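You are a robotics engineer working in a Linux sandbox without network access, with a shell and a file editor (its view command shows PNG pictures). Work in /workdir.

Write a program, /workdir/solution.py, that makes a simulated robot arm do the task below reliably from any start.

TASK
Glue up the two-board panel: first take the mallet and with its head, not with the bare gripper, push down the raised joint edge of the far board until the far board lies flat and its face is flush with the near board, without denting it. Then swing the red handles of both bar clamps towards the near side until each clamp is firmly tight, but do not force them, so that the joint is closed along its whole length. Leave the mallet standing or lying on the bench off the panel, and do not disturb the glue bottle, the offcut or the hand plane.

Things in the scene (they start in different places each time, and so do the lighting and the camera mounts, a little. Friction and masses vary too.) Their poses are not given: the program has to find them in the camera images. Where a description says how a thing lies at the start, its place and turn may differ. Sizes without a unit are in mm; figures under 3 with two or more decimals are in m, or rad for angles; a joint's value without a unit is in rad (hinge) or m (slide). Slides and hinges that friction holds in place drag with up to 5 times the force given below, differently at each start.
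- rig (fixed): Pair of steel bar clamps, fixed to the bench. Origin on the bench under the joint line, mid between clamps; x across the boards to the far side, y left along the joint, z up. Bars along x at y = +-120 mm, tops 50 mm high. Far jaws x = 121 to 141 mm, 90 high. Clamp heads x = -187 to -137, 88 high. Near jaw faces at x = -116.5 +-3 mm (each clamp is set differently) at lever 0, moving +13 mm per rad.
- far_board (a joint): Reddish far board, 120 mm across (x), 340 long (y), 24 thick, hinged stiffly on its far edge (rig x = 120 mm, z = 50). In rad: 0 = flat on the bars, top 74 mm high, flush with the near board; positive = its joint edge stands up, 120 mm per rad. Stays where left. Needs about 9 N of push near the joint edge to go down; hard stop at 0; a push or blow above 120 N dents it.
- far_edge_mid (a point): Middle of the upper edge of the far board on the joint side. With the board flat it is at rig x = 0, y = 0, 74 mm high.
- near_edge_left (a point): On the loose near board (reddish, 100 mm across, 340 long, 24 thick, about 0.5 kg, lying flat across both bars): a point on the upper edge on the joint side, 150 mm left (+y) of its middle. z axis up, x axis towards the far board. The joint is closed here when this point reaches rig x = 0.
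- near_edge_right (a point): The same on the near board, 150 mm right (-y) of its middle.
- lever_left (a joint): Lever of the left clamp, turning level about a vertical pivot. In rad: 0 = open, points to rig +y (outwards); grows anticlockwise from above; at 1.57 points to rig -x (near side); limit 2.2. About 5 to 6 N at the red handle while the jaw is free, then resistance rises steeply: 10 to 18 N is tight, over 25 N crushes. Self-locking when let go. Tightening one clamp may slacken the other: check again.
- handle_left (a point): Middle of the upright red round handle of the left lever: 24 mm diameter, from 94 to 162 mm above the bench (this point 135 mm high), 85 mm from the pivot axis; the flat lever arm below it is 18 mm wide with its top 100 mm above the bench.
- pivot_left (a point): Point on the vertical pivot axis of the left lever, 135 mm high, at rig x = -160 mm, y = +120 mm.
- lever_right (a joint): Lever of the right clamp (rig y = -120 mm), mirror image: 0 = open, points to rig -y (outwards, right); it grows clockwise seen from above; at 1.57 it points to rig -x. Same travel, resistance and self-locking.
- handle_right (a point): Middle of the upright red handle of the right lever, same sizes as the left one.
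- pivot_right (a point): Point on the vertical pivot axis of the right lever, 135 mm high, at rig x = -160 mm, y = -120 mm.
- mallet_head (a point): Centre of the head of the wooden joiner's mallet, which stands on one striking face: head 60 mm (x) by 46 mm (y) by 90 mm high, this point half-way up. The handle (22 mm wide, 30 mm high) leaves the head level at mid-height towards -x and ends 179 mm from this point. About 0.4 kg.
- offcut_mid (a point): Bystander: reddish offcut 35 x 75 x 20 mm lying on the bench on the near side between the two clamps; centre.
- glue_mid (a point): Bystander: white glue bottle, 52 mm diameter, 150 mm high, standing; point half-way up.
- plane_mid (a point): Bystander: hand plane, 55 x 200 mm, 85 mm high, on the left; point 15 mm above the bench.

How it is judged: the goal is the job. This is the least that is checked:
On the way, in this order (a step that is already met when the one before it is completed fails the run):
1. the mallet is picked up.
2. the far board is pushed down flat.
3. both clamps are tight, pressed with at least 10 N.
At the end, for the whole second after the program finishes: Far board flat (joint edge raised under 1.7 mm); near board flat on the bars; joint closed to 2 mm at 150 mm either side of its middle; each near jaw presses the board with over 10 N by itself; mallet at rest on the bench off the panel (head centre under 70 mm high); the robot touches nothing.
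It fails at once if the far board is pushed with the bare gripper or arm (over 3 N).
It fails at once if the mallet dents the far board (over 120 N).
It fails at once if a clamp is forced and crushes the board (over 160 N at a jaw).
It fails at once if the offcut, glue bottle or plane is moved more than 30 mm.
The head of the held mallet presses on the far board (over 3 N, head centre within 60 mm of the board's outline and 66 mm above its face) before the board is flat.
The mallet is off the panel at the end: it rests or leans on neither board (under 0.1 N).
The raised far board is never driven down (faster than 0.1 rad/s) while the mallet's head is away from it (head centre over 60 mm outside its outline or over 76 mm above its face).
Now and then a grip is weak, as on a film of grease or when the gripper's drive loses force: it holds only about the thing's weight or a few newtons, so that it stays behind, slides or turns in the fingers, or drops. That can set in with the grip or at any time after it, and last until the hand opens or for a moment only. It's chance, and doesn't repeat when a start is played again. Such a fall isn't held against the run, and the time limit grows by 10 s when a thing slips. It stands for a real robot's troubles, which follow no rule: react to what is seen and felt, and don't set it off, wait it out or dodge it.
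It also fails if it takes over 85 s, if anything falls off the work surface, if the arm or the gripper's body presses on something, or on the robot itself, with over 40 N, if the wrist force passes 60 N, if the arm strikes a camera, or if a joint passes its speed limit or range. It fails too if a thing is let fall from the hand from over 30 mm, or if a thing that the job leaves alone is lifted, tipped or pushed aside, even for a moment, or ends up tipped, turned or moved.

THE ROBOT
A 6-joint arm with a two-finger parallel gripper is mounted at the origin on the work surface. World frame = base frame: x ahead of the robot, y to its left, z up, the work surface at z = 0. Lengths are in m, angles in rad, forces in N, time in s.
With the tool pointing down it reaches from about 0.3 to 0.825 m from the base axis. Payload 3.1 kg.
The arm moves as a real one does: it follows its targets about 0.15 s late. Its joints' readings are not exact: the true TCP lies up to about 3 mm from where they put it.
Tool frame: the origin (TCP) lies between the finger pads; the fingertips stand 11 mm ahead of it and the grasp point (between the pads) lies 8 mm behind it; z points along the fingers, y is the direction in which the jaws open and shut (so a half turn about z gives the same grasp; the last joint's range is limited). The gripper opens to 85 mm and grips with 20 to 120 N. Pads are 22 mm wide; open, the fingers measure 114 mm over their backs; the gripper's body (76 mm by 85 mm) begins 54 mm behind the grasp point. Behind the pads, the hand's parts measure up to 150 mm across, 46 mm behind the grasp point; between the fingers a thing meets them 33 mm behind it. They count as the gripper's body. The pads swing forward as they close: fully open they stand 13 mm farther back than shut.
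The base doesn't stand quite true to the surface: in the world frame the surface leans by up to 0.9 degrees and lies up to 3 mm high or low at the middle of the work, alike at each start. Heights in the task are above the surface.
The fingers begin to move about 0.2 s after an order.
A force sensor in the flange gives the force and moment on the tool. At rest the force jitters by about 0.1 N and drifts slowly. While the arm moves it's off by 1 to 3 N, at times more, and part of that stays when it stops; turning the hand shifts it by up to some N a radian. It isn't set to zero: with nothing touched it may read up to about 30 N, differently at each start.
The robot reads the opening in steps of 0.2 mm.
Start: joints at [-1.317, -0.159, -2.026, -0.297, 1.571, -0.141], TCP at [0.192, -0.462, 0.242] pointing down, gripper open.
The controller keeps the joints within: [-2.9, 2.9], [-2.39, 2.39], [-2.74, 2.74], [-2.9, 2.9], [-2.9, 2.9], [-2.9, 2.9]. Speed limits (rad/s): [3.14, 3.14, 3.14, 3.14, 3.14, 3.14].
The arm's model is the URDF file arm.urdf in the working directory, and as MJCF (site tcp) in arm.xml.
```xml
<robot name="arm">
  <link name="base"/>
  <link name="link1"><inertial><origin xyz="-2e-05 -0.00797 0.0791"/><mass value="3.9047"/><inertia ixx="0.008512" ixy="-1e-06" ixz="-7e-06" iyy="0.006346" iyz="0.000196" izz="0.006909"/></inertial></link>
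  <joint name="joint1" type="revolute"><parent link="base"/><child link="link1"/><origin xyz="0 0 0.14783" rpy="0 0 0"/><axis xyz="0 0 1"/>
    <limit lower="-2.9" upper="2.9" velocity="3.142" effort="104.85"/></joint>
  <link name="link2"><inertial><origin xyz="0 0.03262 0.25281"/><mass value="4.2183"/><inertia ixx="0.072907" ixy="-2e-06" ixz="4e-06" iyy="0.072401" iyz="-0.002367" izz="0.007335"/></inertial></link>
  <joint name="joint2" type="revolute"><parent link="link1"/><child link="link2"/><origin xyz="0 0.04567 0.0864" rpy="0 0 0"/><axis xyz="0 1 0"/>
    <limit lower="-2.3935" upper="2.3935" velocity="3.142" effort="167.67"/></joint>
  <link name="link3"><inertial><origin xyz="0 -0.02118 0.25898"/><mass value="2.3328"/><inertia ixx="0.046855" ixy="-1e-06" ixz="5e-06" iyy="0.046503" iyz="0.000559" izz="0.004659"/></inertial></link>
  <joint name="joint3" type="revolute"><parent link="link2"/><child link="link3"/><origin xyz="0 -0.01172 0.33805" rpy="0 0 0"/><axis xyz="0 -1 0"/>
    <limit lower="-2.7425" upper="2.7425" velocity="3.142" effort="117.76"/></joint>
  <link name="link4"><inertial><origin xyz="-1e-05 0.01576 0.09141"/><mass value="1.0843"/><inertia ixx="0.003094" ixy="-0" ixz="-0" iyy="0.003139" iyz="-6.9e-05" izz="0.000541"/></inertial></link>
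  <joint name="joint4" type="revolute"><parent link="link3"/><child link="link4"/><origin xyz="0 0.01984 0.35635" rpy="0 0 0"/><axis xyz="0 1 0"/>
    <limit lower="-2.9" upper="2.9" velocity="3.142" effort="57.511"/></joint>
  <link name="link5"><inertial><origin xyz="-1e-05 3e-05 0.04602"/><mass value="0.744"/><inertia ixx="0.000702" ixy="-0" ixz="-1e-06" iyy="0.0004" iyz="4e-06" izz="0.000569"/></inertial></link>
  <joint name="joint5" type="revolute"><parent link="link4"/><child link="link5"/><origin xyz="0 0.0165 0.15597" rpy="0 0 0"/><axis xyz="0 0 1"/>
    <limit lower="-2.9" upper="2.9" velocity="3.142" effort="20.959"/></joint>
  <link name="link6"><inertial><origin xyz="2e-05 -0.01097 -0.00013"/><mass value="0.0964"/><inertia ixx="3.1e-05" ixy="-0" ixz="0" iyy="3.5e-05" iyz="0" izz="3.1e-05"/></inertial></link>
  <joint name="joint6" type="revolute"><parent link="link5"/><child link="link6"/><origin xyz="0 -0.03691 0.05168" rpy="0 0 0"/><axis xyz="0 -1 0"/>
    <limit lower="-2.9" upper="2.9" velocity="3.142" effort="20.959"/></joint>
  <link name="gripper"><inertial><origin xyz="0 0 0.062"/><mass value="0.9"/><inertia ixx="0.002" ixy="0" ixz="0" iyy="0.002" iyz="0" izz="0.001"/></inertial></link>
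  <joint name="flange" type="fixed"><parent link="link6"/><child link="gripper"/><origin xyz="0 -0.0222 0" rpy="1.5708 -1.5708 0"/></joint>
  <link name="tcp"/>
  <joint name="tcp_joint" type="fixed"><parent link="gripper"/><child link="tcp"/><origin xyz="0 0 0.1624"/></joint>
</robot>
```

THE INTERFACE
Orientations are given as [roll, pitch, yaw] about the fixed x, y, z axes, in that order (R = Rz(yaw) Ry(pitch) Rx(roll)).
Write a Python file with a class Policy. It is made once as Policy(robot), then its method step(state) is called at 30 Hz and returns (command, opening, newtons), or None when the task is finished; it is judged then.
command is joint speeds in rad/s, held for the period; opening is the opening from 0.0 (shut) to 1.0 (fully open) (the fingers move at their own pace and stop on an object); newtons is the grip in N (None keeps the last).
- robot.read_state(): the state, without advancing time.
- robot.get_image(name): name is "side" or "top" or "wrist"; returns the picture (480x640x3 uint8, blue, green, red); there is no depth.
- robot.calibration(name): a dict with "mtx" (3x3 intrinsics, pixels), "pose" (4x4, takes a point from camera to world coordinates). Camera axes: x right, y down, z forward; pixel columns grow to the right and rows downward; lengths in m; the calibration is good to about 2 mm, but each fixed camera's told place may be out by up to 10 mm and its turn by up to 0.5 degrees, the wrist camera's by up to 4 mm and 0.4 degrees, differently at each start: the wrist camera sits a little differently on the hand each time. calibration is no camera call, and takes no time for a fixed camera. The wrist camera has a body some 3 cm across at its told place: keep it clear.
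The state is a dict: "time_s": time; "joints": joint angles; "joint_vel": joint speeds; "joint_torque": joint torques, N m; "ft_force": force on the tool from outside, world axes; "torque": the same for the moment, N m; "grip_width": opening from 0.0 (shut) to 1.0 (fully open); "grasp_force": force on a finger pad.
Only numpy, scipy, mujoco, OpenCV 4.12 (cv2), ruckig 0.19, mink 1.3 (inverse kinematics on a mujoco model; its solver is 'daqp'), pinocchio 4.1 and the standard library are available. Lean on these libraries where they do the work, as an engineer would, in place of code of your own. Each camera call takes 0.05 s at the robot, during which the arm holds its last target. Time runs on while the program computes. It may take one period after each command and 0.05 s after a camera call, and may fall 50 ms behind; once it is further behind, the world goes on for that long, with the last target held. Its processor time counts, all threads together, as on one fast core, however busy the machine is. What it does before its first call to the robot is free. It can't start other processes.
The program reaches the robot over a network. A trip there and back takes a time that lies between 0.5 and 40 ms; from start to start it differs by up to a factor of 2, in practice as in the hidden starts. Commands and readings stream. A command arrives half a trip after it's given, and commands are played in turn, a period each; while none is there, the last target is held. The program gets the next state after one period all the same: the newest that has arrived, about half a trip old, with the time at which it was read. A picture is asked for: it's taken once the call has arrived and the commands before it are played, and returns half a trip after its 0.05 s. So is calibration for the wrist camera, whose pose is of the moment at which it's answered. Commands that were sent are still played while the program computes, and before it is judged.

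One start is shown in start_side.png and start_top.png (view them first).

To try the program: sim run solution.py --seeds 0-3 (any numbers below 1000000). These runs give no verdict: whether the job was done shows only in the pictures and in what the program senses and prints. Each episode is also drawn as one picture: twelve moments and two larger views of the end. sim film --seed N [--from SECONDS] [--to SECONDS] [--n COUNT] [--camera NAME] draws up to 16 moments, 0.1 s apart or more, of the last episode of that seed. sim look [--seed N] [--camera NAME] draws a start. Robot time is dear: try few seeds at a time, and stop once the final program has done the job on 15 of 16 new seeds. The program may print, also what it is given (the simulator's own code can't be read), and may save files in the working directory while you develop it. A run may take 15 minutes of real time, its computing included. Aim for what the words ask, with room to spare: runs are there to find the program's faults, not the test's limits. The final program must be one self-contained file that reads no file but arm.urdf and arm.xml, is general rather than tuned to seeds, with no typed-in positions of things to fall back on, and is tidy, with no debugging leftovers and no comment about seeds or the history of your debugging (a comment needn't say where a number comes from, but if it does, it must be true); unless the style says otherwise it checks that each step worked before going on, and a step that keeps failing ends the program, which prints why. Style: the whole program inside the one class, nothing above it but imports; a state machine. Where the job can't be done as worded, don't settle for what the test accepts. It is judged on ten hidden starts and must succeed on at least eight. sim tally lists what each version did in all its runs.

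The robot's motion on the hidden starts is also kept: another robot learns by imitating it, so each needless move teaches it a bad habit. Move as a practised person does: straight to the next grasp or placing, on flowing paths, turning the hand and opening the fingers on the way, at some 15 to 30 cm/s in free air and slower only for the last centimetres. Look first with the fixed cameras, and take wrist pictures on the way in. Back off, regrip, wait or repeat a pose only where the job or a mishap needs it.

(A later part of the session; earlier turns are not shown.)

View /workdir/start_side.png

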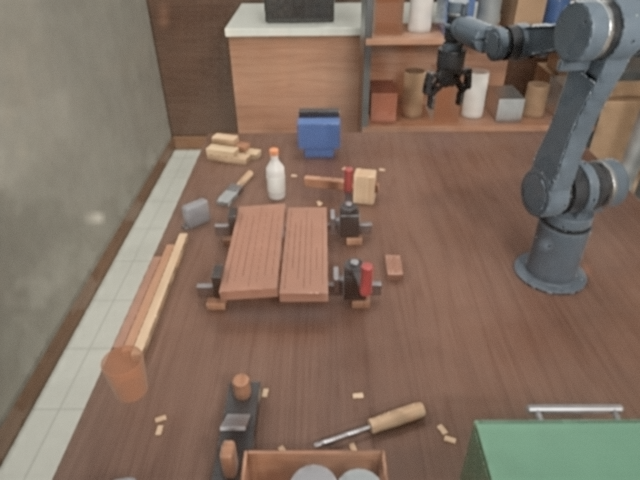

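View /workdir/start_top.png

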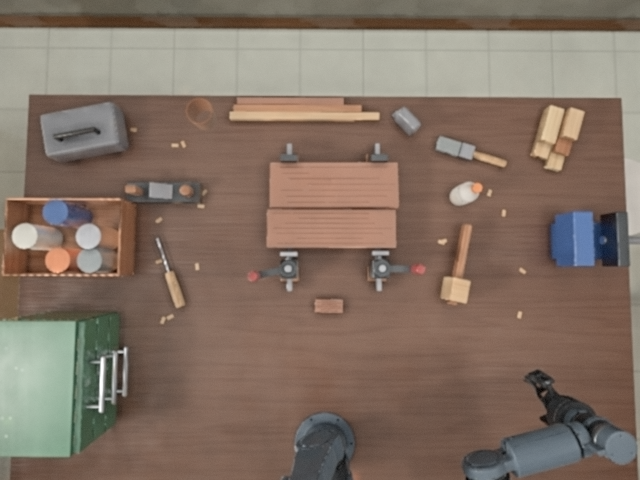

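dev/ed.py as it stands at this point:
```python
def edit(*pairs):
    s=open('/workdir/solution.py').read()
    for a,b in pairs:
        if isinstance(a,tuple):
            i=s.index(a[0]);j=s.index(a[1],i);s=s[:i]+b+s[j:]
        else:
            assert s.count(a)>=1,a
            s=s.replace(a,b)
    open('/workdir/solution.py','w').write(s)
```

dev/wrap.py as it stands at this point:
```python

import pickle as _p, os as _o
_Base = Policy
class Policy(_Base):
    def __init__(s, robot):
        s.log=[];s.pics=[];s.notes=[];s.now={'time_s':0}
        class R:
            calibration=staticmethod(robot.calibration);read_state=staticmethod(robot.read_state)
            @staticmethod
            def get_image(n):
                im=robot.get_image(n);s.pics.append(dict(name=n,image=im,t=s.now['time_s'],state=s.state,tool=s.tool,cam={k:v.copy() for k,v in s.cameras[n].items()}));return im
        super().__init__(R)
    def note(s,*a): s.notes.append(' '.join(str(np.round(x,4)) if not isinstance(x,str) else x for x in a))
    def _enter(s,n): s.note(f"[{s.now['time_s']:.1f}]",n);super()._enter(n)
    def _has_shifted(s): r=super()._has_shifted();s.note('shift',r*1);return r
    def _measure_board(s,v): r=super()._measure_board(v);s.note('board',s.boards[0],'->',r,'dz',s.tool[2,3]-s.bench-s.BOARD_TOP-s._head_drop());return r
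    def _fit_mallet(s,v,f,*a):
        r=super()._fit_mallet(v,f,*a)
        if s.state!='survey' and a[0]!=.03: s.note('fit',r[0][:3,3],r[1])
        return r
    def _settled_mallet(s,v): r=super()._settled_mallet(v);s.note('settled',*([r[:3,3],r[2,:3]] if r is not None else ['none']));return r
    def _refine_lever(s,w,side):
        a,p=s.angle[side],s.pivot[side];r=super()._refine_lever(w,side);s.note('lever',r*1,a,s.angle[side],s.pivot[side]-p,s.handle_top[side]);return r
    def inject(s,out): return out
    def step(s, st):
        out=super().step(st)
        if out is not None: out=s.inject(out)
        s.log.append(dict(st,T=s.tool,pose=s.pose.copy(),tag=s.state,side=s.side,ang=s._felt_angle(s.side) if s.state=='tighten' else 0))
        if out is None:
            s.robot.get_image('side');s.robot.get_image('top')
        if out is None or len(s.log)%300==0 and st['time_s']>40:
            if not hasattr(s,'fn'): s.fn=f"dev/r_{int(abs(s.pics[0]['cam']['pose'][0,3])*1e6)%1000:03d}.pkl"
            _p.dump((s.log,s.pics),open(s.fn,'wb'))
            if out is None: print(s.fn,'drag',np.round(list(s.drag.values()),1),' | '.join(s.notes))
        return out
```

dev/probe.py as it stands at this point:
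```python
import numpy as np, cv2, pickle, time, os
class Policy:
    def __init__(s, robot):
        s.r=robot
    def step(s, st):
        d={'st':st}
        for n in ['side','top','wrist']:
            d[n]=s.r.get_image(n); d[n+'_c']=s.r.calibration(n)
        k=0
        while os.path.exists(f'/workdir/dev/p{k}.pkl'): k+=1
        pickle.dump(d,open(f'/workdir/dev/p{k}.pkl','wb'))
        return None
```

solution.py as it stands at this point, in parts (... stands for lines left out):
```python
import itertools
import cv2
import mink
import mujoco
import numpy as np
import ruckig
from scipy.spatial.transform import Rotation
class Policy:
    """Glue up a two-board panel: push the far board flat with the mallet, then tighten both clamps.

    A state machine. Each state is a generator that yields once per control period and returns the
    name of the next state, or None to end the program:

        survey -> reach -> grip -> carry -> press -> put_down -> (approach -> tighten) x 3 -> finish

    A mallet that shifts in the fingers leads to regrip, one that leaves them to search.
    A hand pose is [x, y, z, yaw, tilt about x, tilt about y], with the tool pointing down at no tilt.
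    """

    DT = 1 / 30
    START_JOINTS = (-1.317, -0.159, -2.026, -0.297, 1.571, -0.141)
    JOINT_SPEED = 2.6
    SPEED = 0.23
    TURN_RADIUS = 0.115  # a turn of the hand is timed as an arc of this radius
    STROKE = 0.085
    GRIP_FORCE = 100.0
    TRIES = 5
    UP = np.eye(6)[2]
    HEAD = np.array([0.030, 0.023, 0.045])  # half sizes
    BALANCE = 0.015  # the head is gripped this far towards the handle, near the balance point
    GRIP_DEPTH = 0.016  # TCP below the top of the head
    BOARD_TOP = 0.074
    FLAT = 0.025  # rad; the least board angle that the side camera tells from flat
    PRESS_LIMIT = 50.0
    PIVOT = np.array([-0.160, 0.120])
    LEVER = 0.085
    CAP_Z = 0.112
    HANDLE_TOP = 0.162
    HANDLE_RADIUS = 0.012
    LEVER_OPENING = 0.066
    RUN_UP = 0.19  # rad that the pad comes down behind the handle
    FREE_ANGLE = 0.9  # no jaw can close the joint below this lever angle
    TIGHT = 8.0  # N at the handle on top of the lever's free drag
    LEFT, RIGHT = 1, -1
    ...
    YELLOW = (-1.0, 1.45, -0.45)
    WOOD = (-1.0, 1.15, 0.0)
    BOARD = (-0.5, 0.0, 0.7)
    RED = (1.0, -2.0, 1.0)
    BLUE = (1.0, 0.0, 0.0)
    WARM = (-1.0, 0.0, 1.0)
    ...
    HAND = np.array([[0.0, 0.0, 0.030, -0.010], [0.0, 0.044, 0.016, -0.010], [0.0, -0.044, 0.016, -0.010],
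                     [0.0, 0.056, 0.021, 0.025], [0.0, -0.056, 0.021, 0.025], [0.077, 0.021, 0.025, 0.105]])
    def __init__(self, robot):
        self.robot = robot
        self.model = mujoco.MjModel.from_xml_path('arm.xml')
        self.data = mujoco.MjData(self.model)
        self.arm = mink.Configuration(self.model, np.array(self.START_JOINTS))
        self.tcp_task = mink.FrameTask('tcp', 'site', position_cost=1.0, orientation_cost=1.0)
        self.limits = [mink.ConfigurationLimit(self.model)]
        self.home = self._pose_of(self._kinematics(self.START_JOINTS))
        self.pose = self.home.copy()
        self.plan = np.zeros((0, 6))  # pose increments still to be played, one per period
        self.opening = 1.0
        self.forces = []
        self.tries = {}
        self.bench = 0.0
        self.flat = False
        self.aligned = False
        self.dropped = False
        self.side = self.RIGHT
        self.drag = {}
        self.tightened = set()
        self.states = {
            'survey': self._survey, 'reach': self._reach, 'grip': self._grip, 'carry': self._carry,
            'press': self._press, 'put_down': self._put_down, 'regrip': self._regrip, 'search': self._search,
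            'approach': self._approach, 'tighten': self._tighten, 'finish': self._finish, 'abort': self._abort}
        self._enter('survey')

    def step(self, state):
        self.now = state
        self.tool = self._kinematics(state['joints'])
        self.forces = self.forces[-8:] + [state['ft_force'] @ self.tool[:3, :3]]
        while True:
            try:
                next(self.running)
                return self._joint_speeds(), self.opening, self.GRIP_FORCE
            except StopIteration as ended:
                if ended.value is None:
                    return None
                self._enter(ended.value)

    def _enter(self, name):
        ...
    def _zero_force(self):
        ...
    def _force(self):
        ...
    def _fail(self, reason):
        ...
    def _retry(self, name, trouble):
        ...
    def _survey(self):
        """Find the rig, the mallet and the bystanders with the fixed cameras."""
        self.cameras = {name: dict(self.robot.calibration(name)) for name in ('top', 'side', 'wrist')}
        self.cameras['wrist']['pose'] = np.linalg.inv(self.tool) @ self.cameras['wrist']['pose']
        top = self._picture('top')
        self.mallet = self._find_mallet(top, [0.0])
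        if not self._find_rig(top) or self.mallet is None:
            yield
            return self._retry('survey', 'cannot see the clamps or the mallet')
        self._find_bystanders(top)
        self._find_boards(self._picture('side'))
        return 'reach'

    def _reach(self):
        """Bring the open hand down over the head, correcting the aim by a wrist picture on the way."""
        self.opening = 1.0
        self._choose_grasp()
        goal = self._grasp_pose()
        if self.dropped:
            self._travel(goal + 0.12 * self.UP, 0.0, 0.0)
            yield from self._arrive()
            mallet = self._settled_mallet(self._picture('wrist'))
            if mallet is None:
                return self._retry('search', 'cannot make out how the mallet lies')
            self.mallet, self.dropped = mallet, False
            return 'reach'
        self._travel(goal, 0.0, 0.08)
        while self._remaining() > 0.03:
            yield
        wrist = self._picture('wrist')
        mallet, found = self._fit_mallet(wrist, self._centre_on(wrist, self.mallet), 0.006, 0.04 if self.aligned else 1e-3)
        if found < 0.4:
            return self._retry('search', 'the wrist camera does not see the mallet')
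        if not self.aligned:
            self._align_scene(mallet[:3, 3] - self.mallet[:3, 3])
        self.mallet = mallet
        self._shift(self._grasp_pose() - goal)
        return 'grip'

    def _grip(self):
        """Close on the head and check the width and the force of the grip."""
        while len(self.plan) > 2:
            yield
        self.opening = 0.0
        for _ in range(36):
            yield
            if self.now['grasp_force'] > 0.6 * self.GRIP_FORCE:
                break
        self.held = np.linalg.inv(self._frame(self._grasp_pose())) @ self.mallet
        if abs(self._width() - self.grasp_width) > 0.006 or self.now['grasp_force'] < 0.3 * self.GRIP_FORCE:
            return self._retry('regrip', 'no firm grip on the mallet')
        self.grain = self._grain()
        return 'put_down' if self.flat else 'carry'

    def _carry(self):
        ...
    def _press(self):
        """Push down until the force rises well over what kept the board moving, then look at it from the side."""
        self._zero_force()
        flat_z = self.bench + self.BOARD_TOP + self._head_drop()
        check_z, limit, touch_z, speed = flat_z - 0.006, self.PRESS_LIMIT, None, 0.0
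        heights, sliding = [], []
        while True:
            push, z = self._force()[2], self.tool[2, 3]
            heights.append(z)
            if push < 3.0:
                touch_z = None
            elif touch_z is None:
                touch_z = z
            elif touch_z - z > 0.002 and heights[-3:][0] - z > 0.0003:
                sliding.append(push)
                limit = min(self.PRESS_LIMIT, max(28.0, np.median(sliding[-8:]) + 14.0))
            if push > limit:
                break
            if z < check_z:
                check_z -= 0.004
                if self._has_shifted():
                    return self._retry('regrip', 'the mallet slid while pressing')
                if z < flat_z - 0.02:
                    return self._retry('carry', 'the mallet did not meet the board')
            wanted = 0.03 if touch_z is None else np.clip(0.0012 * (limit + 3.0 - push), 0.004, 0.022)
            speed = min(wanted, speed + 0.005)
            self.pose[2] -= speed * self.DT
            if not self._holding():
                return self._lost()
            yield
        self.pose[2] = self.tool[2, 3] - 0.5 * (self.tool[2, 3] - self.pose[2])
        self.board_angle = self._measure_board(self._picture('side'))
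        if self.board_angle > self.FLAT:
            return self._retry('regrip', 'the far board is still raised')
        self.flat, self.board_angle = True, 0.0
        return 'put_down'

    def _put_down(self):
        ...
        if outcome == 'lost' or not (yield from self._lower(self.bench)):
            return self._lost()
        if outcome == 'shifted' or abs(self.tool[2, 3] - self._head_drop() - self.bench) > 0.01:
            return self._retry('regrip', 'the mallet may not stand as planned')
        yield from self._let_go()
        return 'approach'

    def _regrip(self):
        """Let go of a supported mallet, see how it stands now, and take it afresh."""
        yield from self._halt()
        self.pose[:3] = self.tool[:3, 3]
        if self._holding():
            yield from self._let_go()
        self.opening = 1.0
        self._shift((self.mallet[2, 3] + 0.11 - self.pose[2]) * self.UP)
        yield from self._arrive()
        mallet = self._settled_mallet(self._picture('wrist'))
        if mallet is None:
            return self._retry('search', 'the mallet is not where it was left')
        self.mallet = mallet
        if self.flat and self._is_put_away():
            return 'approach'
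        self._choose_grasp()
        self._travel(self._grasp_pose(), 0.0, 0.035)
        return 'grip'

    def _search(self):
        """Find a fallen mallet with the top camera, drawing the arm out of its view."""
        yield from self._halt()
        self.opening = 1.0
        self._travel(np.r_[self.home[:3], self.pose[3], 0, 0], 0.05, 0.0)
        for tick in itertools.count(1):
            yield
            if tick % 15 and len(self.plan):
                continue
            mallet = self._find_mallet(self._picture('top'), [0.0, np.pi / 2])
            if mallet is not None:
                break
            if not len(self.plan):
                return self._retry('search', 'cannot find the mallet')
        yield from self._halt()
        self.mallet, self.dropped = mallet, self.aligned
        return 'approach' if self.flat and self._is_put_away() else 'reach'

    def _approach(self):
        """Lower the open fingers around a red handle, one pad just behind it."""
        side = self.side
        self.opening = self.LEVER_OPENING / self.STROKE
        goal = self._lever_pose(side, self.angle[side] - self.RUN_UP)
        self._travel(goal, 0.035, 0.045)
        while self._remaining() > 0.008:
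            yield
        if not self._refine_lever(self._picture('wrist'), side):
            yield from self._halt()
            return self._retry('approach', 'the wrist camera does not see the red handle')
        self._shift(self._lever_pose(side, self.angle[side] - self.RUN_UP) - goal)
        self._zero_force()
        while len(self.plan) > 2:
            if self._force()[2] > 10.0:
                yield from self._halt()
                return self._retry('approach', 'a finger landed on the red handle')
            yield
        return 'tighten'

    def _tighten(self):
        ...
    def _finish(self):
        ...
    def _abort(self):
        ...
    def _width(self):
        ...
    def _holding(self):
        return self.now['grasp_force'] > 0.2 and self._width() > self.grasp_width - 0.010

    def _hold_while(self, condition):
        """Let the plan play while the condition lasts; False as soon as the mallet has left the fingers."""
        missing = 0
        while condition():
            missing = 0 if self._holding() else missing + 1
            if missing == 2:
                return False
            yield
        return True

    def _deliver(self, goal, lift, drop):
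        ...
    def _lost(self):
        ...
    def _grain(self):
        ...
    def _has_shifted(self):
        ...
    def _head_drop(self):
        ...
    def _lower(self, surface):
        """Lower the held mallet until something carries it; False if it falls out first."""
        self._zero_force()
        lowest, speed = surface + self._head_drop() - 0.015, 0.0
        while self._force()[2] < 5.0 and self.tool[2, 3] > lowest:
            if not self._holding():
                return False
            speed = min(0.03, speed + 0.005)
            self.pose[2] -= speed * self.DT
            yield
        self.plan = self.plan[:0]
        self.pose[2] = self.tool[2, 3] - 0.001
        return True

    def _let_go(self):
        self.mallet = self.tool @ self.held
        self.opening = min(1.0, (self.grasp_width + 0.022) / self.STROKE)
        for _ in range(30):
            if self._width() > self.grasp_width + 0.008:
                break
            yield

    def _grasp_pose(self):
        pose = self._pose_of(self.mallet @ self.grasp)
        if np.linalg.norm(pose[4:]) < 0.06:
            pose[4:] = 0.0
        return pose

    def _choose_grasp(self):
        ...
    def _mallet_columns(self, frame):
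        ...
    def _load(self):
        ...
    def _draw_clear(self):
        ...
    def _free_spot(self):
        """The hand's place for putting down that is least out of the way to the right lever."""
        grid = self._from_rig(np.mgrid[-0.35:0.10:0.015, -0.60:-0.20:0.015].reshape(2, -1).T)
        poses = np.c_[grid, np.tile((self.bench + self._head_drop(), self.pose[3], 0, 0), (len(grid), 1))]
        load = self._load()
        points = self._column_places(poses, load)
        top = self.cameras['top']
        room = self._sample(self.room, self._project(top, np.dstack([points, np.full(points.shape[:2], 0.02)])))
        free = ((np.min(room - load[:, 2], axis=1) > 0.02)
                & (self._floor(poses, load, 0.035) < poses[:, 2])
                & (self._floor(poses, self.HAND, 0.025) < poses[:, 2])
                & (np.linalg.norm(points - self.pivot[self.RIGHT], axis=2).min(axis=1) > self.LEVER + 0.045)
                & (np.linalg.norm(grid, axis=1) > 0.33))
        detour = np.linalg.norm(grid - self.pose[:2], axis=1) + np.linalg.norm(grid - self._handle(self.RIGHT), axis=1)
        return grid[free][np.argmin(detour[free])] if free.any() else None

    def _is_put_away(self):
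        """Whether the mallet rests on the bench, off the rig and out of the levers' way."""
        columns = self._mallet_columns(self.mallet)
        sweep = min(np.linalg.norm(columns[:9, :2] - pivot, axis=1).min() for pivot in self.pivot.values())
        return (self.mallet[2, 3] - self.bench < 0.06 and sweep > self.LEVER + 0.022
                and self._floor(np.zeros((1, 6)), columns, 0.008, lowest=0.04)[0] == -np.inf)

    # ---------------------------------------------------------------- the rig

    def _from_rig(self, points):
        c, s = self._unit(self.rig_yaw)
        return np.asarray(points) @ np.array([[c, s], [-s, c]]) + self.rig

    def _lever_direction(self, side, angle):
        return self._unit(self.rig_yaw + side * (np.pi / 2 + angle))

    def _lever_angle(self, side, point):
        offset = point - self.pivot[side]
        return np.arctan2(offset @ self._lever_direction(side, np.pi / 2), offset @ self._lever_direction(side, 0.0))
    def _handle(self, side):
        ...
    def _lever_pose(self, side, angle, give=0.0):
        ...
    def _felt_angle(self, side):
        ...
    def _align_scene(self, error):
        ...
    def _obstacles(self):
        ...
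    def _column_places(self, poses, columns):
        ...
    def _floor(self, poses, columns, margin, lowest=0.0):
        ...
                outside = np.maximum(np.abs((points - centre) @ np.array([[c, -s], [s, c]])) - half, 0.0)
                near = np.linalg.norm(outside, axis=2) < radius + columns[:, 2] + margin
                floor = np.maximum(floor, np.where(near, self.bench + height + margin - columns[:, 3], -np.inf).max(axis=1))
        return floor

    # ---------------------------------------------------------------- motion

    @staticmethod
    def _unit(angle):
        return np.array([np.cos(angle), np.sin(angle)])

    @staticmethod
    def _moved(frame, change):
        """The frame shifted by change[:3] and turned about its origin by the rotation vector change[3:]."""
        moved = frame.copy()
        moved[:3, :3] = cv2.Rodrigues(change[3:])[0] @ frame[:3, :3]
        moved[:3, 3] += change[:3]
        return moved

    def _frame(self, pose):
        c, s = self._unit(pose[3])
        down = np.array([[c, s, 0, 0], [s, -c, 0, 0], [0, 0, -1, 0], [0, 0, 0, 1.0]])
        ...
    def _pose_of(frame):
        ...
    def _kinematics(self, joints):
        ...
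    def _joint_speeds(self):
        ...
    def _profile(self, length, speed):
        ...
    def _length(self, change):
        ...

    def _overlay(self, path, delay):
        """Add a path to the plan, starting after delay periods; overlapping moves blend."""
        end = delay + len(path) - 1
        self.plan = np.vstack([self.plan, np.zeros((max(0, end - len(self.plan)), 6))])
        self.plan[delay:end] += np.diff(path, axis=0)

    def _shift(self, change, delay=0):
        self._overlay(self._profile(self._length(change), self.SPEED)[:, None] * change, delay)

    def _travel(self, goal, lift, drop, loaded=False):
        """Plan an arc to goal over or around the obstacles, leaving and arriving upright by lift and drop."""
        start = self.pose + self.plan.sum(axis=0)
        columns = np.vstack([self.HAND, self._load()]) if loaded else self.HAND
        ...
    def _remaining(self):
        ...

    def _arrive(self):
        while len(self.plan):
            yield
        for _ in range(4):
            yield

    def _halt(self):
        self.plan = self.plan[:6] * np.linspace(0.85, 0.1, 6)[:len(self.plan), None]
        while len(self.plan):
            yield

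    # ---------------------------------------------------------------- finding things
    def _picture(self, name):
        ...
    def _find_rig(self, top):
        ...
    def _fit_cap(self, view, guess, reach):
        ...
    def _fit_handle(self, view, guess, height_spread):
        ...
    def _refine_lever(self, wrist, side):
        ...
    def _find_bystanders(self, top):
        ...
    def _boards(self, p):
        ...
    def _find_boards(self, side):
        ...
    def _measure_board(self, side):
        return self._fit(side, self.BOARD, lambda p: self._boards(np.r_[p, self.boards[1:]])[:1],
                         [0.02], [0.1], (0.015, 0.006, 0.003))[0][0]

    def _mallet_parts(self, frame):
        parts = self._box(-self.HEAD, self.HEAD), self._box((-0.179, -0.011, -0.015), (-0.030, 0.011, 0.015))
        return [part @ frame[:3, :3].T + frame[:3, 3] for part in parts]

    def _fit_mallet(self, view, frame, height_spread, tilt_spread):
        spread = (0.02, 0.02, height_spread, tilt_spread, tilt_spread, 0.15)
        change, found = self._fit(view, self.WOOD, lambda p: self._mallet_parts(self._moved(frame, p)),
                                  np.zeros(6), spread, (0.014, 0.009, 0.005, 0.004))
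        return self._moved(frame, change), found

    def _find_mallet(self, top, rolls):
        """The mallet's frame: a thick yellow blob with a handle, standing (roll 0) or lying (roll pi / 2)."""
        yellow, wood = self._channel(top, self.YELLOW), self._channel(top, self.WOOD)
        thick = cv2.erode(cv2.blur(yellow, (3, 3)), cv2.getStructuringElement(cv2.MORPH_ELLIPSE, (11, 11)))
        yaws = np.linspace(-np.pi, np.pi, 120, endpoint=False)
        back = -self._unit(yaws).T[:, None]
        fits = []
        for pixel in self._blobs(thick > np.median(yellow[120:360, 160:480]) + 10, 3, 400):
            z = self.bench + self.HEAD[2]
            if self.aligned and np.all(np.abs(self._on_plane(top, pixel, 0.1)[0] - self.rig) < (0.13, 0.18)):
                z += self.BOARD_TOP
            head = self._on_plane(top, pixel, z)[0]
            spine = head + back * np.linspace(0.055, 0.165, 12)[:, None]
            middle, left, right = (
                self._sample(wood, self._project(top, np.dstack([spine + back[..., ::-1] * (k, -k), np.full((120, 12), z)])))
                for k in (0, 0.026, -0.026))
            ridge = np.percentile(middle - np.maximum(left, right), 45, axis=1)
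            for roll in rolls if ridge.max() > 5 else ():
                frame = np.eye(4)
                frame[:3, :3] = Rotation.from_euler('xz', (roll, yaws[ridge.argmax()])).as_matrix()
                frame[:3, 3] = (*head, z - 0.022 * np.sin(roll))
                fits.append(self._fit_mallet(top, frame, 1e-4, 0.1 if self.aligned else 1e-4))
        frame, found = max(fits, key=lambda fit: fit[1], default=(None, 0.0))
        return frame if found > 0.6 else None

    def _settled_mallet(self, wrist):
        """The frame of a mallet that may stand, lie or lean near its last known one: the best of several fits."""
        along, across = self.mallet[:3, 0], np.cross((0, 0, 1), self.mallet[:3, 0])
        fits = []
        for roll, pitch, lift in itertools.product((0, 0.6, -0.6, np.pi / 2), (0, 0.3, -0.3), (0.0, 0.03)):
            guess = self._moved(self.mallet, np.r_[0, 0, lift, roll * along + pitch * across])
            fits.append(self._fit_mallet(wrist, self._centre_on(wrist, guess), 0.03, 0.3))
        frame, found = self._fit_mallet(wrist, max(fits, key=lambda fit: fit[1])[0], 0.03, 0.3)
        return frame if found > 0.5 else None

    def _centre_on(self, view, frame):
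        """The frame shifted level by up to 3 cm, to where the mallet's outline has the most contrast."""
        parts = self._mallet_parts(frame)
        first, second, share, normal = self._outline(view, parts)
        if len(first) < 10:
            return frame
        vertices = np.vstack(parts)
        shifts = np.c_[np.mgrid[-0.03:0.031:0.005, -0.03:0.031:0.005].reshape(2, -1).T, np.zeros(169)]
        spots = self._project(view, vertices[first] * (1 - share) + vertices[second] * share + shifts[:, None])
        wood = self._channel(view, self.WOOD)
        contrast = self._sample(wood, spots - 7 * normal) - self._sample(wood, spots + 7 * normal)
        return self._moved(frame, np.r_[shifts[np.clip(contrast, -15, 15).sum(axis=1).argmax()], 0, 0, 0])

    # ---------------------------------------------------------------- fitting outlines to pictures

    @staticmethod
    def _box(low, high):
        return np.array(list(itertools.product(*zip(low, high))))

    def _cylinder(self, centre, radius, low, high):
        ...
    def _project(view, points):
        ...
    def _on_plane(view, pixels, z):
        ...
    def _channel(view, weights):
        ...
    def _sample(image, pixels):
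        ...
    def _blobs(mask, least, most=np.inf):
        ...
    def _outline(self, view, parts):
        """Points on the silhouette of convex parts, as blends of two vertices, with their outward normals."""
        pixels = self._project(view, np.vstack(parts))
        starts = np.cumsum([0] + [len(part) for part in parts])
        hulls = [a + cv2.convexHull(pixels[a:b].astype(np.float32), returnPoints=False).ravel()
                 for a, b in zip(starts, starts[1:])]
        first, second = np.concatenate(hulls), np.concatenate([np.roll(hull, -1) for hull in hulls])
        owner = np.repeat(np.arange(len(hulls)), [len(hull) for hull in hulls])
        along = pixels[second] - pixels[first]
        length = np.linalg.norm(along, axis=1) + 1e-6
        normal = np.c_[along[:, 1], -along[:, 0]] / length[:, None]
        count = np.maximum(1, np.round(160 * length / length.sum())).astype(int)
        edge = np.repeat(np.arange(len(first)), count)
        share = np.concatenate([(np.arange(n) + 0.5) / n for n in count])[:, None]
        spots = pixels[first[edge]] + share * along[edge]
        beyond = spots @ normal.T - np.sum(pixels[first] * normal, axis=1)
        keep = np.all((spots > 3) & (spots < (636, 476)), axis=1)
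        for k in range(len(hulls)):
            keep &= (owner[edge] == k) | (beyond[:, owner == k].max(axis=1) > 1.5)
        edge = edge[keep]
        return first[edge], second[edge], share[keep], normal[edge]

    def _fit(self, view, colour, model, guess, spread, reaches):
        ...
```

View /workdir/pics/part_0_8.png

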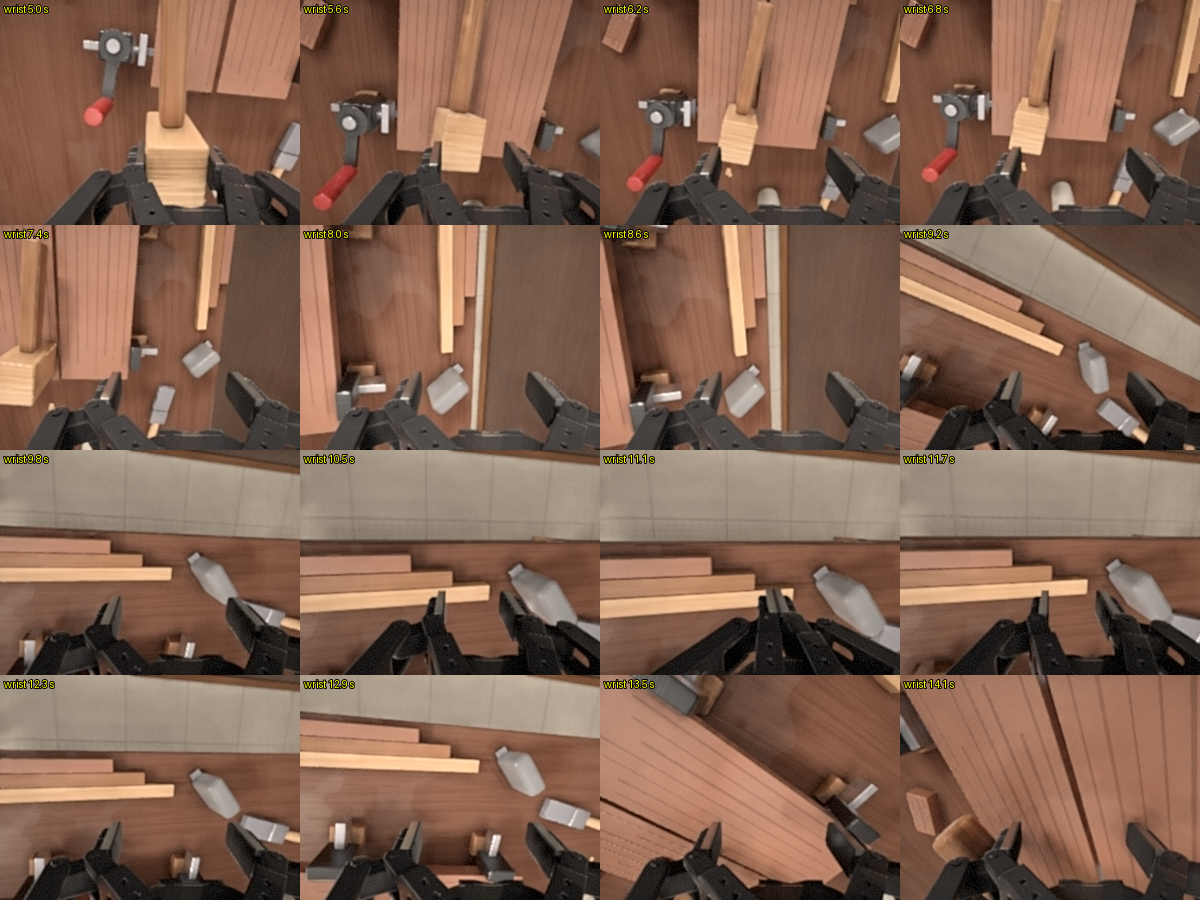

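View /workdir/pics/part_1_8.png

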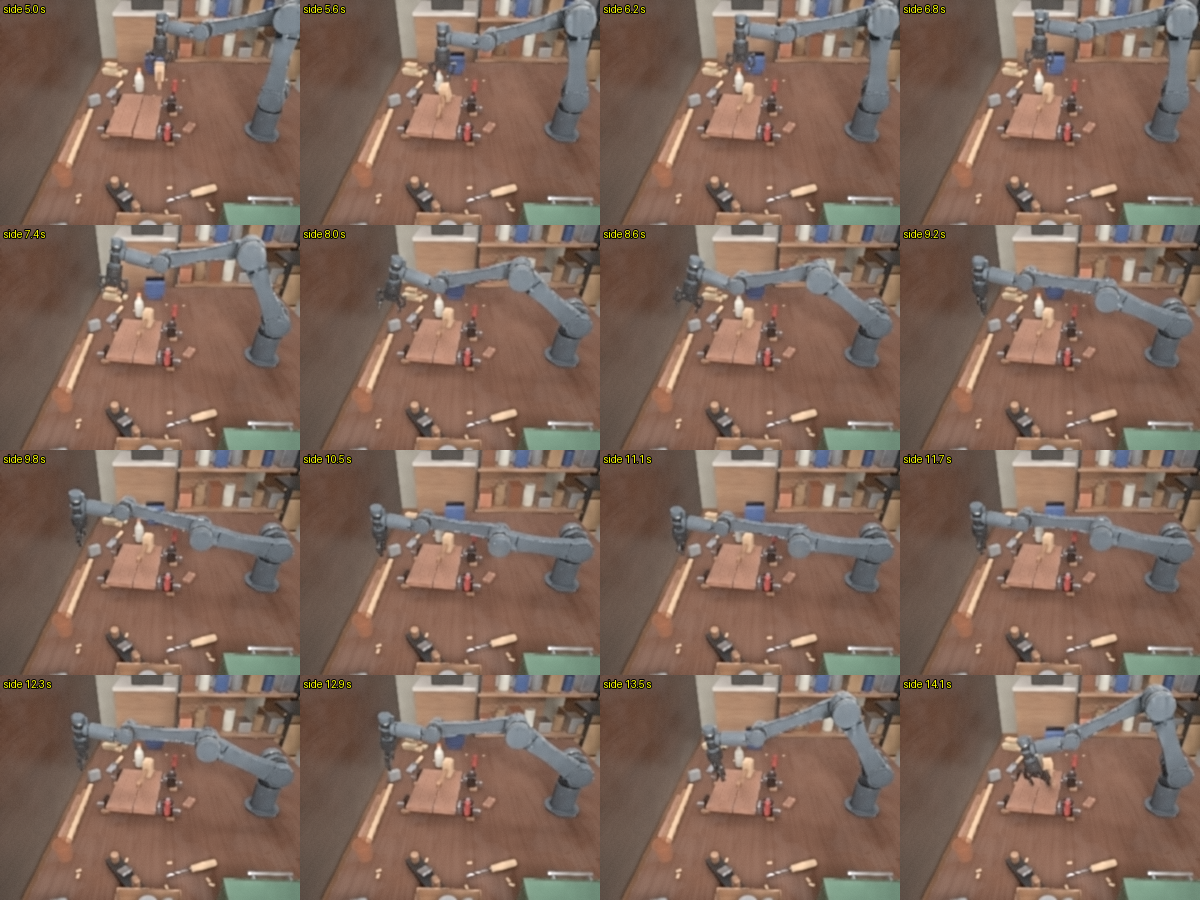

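```bash
cd /workdir; python3 - <<'E'
import sys;sys.path.insert(0,'dev')
from ed import edit
edit(
("    A mallet that shifts in the fingers leads to regrip, one that leaves them to search.\n","    A mallet that shifts in the fingers leads to regrip, one that falls to search; both go on to inspect.\n"),
("        self.dropped = False\n","        self.empty_for = 0\n"),
("'search': self._search,\n            'approach': self._approach, 'tighten': self._tighten, 'finish': self._finish, 'abort': self._abort}",
 "'search': self._search,\n            'inspect': self._inspect, 'approach': self._approach, 'tighten': self._tighten,\n            'finish': self._finish, 'abort': self._abort}"),
("        while True:\n            try:","        self.empty_for = self.empty_for + 1 if state['grasp_force'] < 0.2 else 0\n        while True:\n            try:"),
(("        if self.dropped:","        self._travel(goal, 0.0, 0.08)"),""),
("        self.opening = 1.0\n        self._choose_grasp()\n        goal =","        self._choose_grasp()\n        goal ="),
(("        mallet, found = self._fit_mallet(wrist, self._centre_on(wrist, self.mallet), 0.006","        self.mallet = mallet\n        self._shift(self._grasp_pose() - goal)"),
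'''        mallet, score = self._fit_mallet(wrist, self._centre_on(wrist, self.mallet), 0.006, 1e-4)
        if score < 0.35:
            return self._retry('search', 'the wrist camera does not see the mallet')
        self._align_scene(mallet[:3, 3] - self.mallet[:3, 3])
'''),
("""        while len(self.plan) > 2:
            yield
        self.opening = 0.0
        for _ in range(36):""","""        if not (yield from self._come_down()):
            return self._retry('regrip', 'a finger landed on something beside the head')
        self.opening = 0.0
        for _ in range(30):"""),
("            self.pose[2] -= speed * self.DT\n            if not self._holding():\n                return self._lost()\n            yield\n","            self.pose[2] -= speed * self.DT\n            yield\n"),
("            heights.append(z)\n","            heights.append(z)\n            self.mallet = self.tool @ self.held\n            if not self._holding():\n                return self._lost()\n"),
("            if not self._holding():\n                return False\n            speed","            self.mallet = self.tool @ self.held\n            if not self._holding():\n                return False\n            speed"),
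(("    def _regrip(self):","    def _approach(self):"),'''    def _regrip(self):
        """Let go of a mallet that something carries, and rise to where the wrist camera sees all of it."""
        yield from self._halt()
        if self.opening == 0.0 and self._holding():
            self.pose[2] = self.tool[2, 3]
            yield from self._let_go()
        self.opening = 1.0
        self._shift(max(0.0, self.mallet[2, 3] + 0.12 - self.pose[2]) * self.UP)
        return 'inspect'

    def _search(self):
        """Find a fallen mallet with the top camera, drawing the arm out of its view, and move over it."""
        yield from self._halt()
        self.opening = 1.0
        self._travel(np.r_[self.home[:3], self.pose[3], 0, 0], 0.05, 0.0)
        for tick in itertools.count(1):
            yield
            if tick % 15 and len(self.plan):
                continue
            mallet = self._find_mallet(self._picture('top'), [0.0, np.pi / 2], 0.6 if len(self.plan) else 0.3)
            if mallet is not None:
                break
            if not len(self.plan):
                return self._retry('search', 'cannot find the mallet')
        yield from self._halt()
        self.mallet = mallet
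        if not self.aligned:
            return 'reach'
        if self.flat and self._is_put_away(0.02):
            return 'approach'
        self._choose_grasp()
        self._travel(np.r_[mallet[:2, 3], max(mallet[2, 3] + 0.15, 0.2), self._grasp_pose()[3], 0, 0], 0.0, 0.0)
        return 'inspect'

    def _inspect(self):
        """See from close by how the mallet has come to rest, and go down to take it afresh."""
        yield from self._arrive()
        mallet = self._settled_mallet(self._picture('wrist'))
        if mallet is None:
            return self._retry('search', 'cannot make out how the mallet lies')
        self.mallet = mallet
        if self.flat and self._is_put_away(0.008):
            return 'approach'
        self._choose_grasp()
        goal = self._grasp_pose()
        above = goal - np.r_[0.05 * self._frame(goal)[:3, 2], 0, 0, 0]
        self._travel(above, 0.0, 0.0)
        self._shift(goal - above, delay=max(0, len(self.plan) - 6), speed=0.08)
        return 'grip'

'''),
(("        self._zero_force()\n        while len(self.plan) > 2:\n            if self._force()","        return 'tighten'"),'''        if not (yield from self._come_down()):
            return self._retry('approach', 'a finger landed on the red handle')
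'''),
("self.now['grasp_force'] > 0.2 and","self.empty_for < 5 and"),
("""        missing = 0
        while condition():
            missing = 0 if self._holding() else missing + 1
            if missing == 2:
""","""        while condition():
            if not self._holding():
"""),
("""        self.opening = 1.0
        left_behind = np.linalg.norm(self.tool[:3, 3] - self.mallet[:3, 3]) < 0.12
""","""        self.opening = 1.0
        left_behind = np.linalg.norm(self.tool[:3, 3] - self.mallet[:3, 3]) < 0.11
"""),
("""        if np.linalg.norm(pose[4:]) < 0.06:
            pose[4:] = 0.0
""","""        pose[4:] /= max(1.0, np.linalg.norm(pose[4:]) / self.MAX_TILT)
"""),
("    TRIES = 5\n","    MAX_TILT = 0.6\n    REACH = (0.28, 0.82)\n    TRIES = 5\n"),
("def _is_put_away(self):","def _is_put_away(self, margin):"),
("sweep > self.LEVER + 0.022","sweep > self.LEVER + self.HANDLE_RADIUS + margin"),("columns, 0.008, lowest=0.04","columns, margin, lowest=0.04"),
("""    def _shift(self, change, delay=0):
        self._overlay(self._profile(self._length(change), self.SPEED)""","""    def _shift(self, change, delay=0, speed=SPEED):
        self._overlay(self._profile(self._length(change), speed)"""),
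("    def _halt(self):",'''    def _come_down(self):
        """Play the plan to its last moments; False, with the hand stopped, if the fingers land on something."""
        self._zero_force()
        while len(self.plan) > 2:
            if self._force()[2] > 9.0:
                self.plan, self.pose[:3] = self.plan[:0], self.tool[:3, 3] + (0, 0, 0.003)
                return False
            yield
        return True

    def _halt(self):'''),
("self._find_mallet(top, [0.0])","self._find_mallet(top, [0.0], 0.4)"),
(("    def _fit_mallet(","    def _centre_on"),'''    def _fit_mallet(self, view, frame, height_spread, tilt_spread):
        """The mallet's frame near the given one, and a score for how well its outline and its colour match."""
        spread = (0.02, 0.02, height_spread, tilt_spread, tilt_spread, 0.15)
        change, found = self._fit(view, self.WOOD, lambda p: self._mallet_parts(self._moved(frame, p)),
                                  np.zeros(6), spread, (0.014, 0.009, 0.005, 0.004))
        frame = self._moved(frame, change)
        head = self._mallet_parts(frame)[0]
        inside = self._project(view, head.mean(axis=0) + np.multiply.outer((0.3, 0.55, 0.8), head - head.mean(axis=0)))
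        yellow = self._sample(self._channel(view, self.YELLOW), inside) > 0.06 * self._sample(view['image'], inside)[..., 1] + 1.0
        return frame, found * np.mean(yellow & self._in_picture(inside))

    def _find_mallet(self, top, rolls, least_score):
        """The mallet's frame: a thick yellow blob with a handle, standing (roll 0) or lying (roll pi / 2)."""
        yellow, wood = self._channel(top, self.YELLOW), self._channel(top, self.WOOD)
        thick = cv2.erode(cv2.blur(yellow, (3, 3)), cv2.getStructuringElement(cv2.MORPH_ELLIPSE, (11, 11)))
        yaws = np.linspace(-np.pi, np.pi, 120, endpoint=False)
        back = -self._unit(yaws).T[:, None]
        fits = []
        for pixel in self._blobs(thick > np.median(yellow[120:360, 160:480]) + 9, 3, 600):
            z = self.bench + self.HEAD[2]
            if self.aligned and np.all(np.abs(self._to_rig(self._on_plane(top, pixel, 0.1)[0])) < (0.125, 0.175)):
                z += self.BOARD_TOP
            head = self._on_plane(top, pixel, z)[0]
            if not self.REACH[0] < np.linalg.norm(head) < self.REACH[1]:
                continue
            spine = head + back * np.linspace(0.055, 0.165, 12)[:, None]
            middle, left, right = (
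                self._sample(wood, self._project(top, np.dstack([spine + back[..., ::-1] * (k, -k), np.full((120, 12), z)])))
                for k in (0, 0.026, -0.026))
            ridge = np.percentile(middle - np.maximum(left, right), 45, axis=1)
            for roll in rolls if ridge.max() > 4 else ():
                frame = np.eye(4)
                frame[:3, :3] = Rotation.from_euler('xz', (roll, yaws[ridge.argmax()])).as_matrix()
                frame[:3, 3] = (*head, z - (self.HEAD[2] - self.HEAD[1]) * np.sin(roll))
                fits.append(self._fit_mallet(top, frame, 1e-4, 0.1 if self.aligned else 1e-4))
        frame, score = max(fits, key=lambda fit: fit[1], default=(None, 0.0))
        return frame if score > least_score else None

    def _settled_mallet(self, wrist):
        """The frame of a mallet that may stand, lie or lean near its last known one: the best of several fits."""
        along, across = self.mallet[:3, 0], np.cross((0, 0, 1), self.mallet[:3, 0])
        fits = []
        for roll, pitch, lift in itertools.product((0, 0.6, -0.6, np.pi / 2), (0, 0.35, -0.35), (-0.02, 0.0, 0.03)):
            guess = self._moved(self.mallet, np.r_[0, 0, lift, roll * along + pitch * across])
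            fits.append(self._fit_mallet(wrist, self._centre_on(wrist, guess), 0.03, 0.3))
        frame, score = self._fit_mallet(wrist, max(fits, key=lambda fit: fit[1])[0], 0.03, 0.3)
        lowest = self._mallet_parts(frame)[0][:, 2].min() - self.bench
        if score < 0.45 or lowest < -0.02 or np.linalg.norm(frame[:2, 3] - self.mallet[:2, 3]) > 0.07:
            return None
        upright = frame[:3, np.abs(frame[2, :3]).argmax()]
        levelling = np.cross(upright * np.sign(upright[2]), (0, 0, 1))
        if lowest < 0.015 and np.linalg.norm(levelling) < 0.13:  # on the bench, so it rests on a face
            frame = self._fit_mallet(wrist, self._moved(frame, np.r_[0, 0, 0, levelling]), 0.01, 1e-4)[0]
        return frame

'''),
("    def _lever_direction(",'''    def _to_rig(self, point):
        c, s = self._unit(self.rig_yaw)
        return np.array([[c, s], [-s, c]]) @ (point - self.rig)

    def _lever_direction('''),
("keep = np.all((spots > 3) & (spots < (636, 476)), axis=1)","keep = self._in_picture(spots)"),
("    @staticmethod\n    def _on_plane",'''    @staticmethod
    def _in_picture(pixels):
        return np.all((pixels > 3) & (pixels < (636, 476)), axis=-1)

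    @staticmethod
    def _on_plane'''),
("np.linalg.norm(grid, axis=1) > 0.33","np.linalg.norm(grid, axis=1) > self.REACH[0] + 0.05"),
)
w=open('dev/wrap.py').read()
w=w.replace("if s.state!='survey' and a[0]!=.03:","if s.state!='inspect':").replace("len(s.log)%300==0 and st['time_s']>40","s.state=='grip' and len(s.log)%15==0 and s.tries")
w=w.replace("            if out is None: print(","            open(s.fn+'.txt','w').write(' | '.join(s.notes))\n            if out is None: print(")
open('dev/wrap.py','w').write(w)
E
cat > dev/inj.py <<'E'

_W = Policy
class Policy(_W):
    def step(s,st):
        if getattr(s,'spoof',0)>st['time_s'] and s.opening==0: st=dict(st,grasp_force=max(st['grasp_force'],3.))
        return super().step(st)
    def _approach(s):
        s._shift(.06*s.UP);yield from s._arrive();s.note('EARLY END')
    def inject(s,out):
        key=int(abs(s.pics[0]['cam']['pose'][0,3])*1e6)%1000
        if not hasattr(s,'fired'): s.fired=0;s.ts={}
        t=s.now['time_s'];s.ts.setdefault(s.state,t);mode=MODES[key]
        if s.fired==0 and s.state==mode[0] and t-s.ts[s.state]>=mode[1]:
            s.fired=1;s.t0=t;s.note('INJECT')
            if mode[2]=='slide': s.spoof=t+mode[3]+.5
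        if s.fired==1:
            if s.opening>0 or t-s.t0>mode[3]: s.fired=2;s.spoof=s.spoof if s.opening==0 and mode[2]=='slide' else 0
            else: return out[0],.6 if mode[2]=='open' else .56,20
        return out
E
cat > dev/m7.py <<'E'
import pickle,sys,cv2,numpy as np
sys.path.insert(0,'.')
from solution import Policy
class Q(Policy):
    def _fit_mallet(s,*a):
        r=super()._fit_mallet(*a);s.sc.append(round(r[1],2));return r
for k in range(12):
    d=pickle.load(open(f'dev/p{k}.pkl','rb'));p=Q(None);p.sc=[];top=dict(d['top_c'],image=d['top']);m=p._find_mallet(top,[0.],.4)
    print(k,int(d['top_c']['pose'][0,3]*1e6)%1000,p.sc,m[:2,3].round(3))
E
python3 dev/m7.py
(cat solution.py dev/wrap.py dev/inj.py; echo "MODES={66:('press',.6,'slide',9),187:('carry',0,'slide',.2),600:('carry',2.2,'open',.5),654:('put_down',.9,'open',.5)}") > dev/t.py; sim run dev/t.py --seeds 0,3,8,9
```

```text
0 66 [np.float64(0.82)] [ 0.417 -0.247]
1 623 [np.float64(0.33), np.float64(1.0)] [ 0.515 -0.355]
2 661 [np.float64(0.76)] [ 0.4   -0.256]
3 187 [np.float64(1.0)] [ 0.449 -0.378]
4 542 [np.float64(0.95)] [ 0.304 -0.314]
5 665 [np.float64(0.75)] [ 0.422 -0.531]
6 78 [np.float64(0.93)] [ 0.499 -0.307]
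7 412 [np.float64(0.76), np.float64(0.17)] [ 0.455 -0.312]
8 600 [np.float64(1.0)] [ 0.395 -0.409]
9 654 [np.float64(0.34), np.float64(0.93)] [ 0.341 -0.256]
10 877 [np.float64(0.95)] [ 0.366 -0.294]
11 551 [np.float64(0.98)] [ 0.453 -0.343]
seed 0: ran (18.0 s, 0.15 s of it while the program computed)
  peaks (forces smoothed over 0.04 s; joint_speed as a share of its limit): {'wrist_N': 26.42, 'joint_speed': 0.21}
  printed:
    6.9 s: the mallet slid while pressing; next: regrip
    dev/r_066.pkl drag [] [0.0] survey | fit [ 0.4173 -0.2471  0.045 ] 0.8029 | [0.0] reach | fit [ 0.4074 -0.2445  0.0424] 0.6855 | [1.6] grip | [2.9] carry | shift 0 | [5.0] press | INJECT | shift 0 | shift 0 | shift 0 | shift 1 | [6.9] regrip | [7.3] inspect | settled [ 0.6489 -0.0215  0.1151] [0.0297 0.0529 0.9982] | [8.2] grip | [10.3] carry | shift 0 | [11.3] press | board 0.0786 -> 0.009 dz -0.0051 | [12.8] put_down | shift 0 | [15.8] approach | EARLY END
seed 3: ran (18.68 s, 0.14 s of it while the program computed)
  peaks (forces smoothed over 0.04 s; joint_speed as a share of its limit): {'wrist_N': 28.11, 'joint_speed': 0.17}
  printed:
    6.7 s: the mallet shifted in the fingers; next: regrip
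    dev/r_187.pkl drag [] [0.0] survey | fit [ 0.4486 -0.378   0.045 ] 0.9925 | [0.0] reach | fit [ 0.4461 -0.3639  0.0442] 0.7561 | [1.4] grip | [2.7] carry | INJECT | shift 1 | [6.7] regrip | [7.0] inspect | settled [0.6557 0.036  0.1153] [0.0067 0.0618 0.9981] | [7.9] grip | [10.1] carry | shift 0 | [11.1] press | shift 0 | board 0.0646 -> 0.0022 dz -0.0066 | [12.8] put_down | shift 0 | [16.4] approach | EARLY END
seed 8: ran (19.12 s, 0.14 s of it while the program computed)
  peaks (forces smoothed over 0.04 s; joint_speed as a share of its limit): {'wrist_N': 46.47, 'joint_speed': 0.54}
  printed:
    5.5 s: the mallet slipped out of the fingers; next: search
    dev/r_600.pkl drag [] [0.0] survey | fit [0.561  0.5739 0.045 ] 0.1346 | fit [ 0.3947 -0.4092  0.045 ] 1.0 | [0.0] reach | fit [ 0.3939 -0.4014  0.043 ] 1.0 | [1.6] grip | [2.9] carry | INJECT | [5.5] search | fit [0.5672 0.5815 0.043 ] 0.1635 | fit [0.5501 0.5862 0.021 ] 0.1049 | fit [ 0.5797 -0.164   0.117 ] 0.6749 | fit [ 0.5898 -0.1517  0.095 ] 0.1356 | [7.0] inspect | settled [ 0.5763 -0.1683  0.1138] [0.0247 0.0113 0.9996] | [7.9] grip | [10.2] carry | shift 0 | [11.2] press | board 0.0736 -> -0.0 dz -0.0027 | [13.6] put_down | shift 0 | [16.9] approach | EARLY END
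seed 9: ran (13.07 s, 0.14 s of it while the program computed)
  peaks (forces smoothed over 0.04 s; joint_speed as a share of its limit): {'wrist_N': 26.4, 'joint_speed': 0.57}
  printed:
    7.8 s: the mallet slipped out of the fingers; next: search
    dev/r_654.pkl drag [] [0.0] survey | fit [ 0.3411 -0.2565  0.045 ] 0.9037 | [0.0] reach | fit [ 0.3288 -0.258   0.0412] 0.8224 | [1.3] grip | [2.6] carry | shift 0 | [5.1] press | board 0.0807 -> -0.0015 dz -0.0014 | [6.5] put_down | INJECT | [7.8] search | fit [ 0.5182 -0.2992  0.0412] 0.5401 | fit [ 0.5207 -0.3074  0.0192] 0.6959 | [9.3] inspect | settled [ 0.5216 -0.3104  0.0227] [ 0.0039  0.987  -0.1607] | [10.6] approach | EARLY END
seed 0 drawn, picture: /workdir/pics/film_27_0.png
seed 3 drawn, picture: /workdir/pics/film_27_3.png
seed 8 drawn, picture: /workdir/pics/film_27_8.png
seed 9 drawn, picture: /workdir/pics/film_27_9.png
4 run
```

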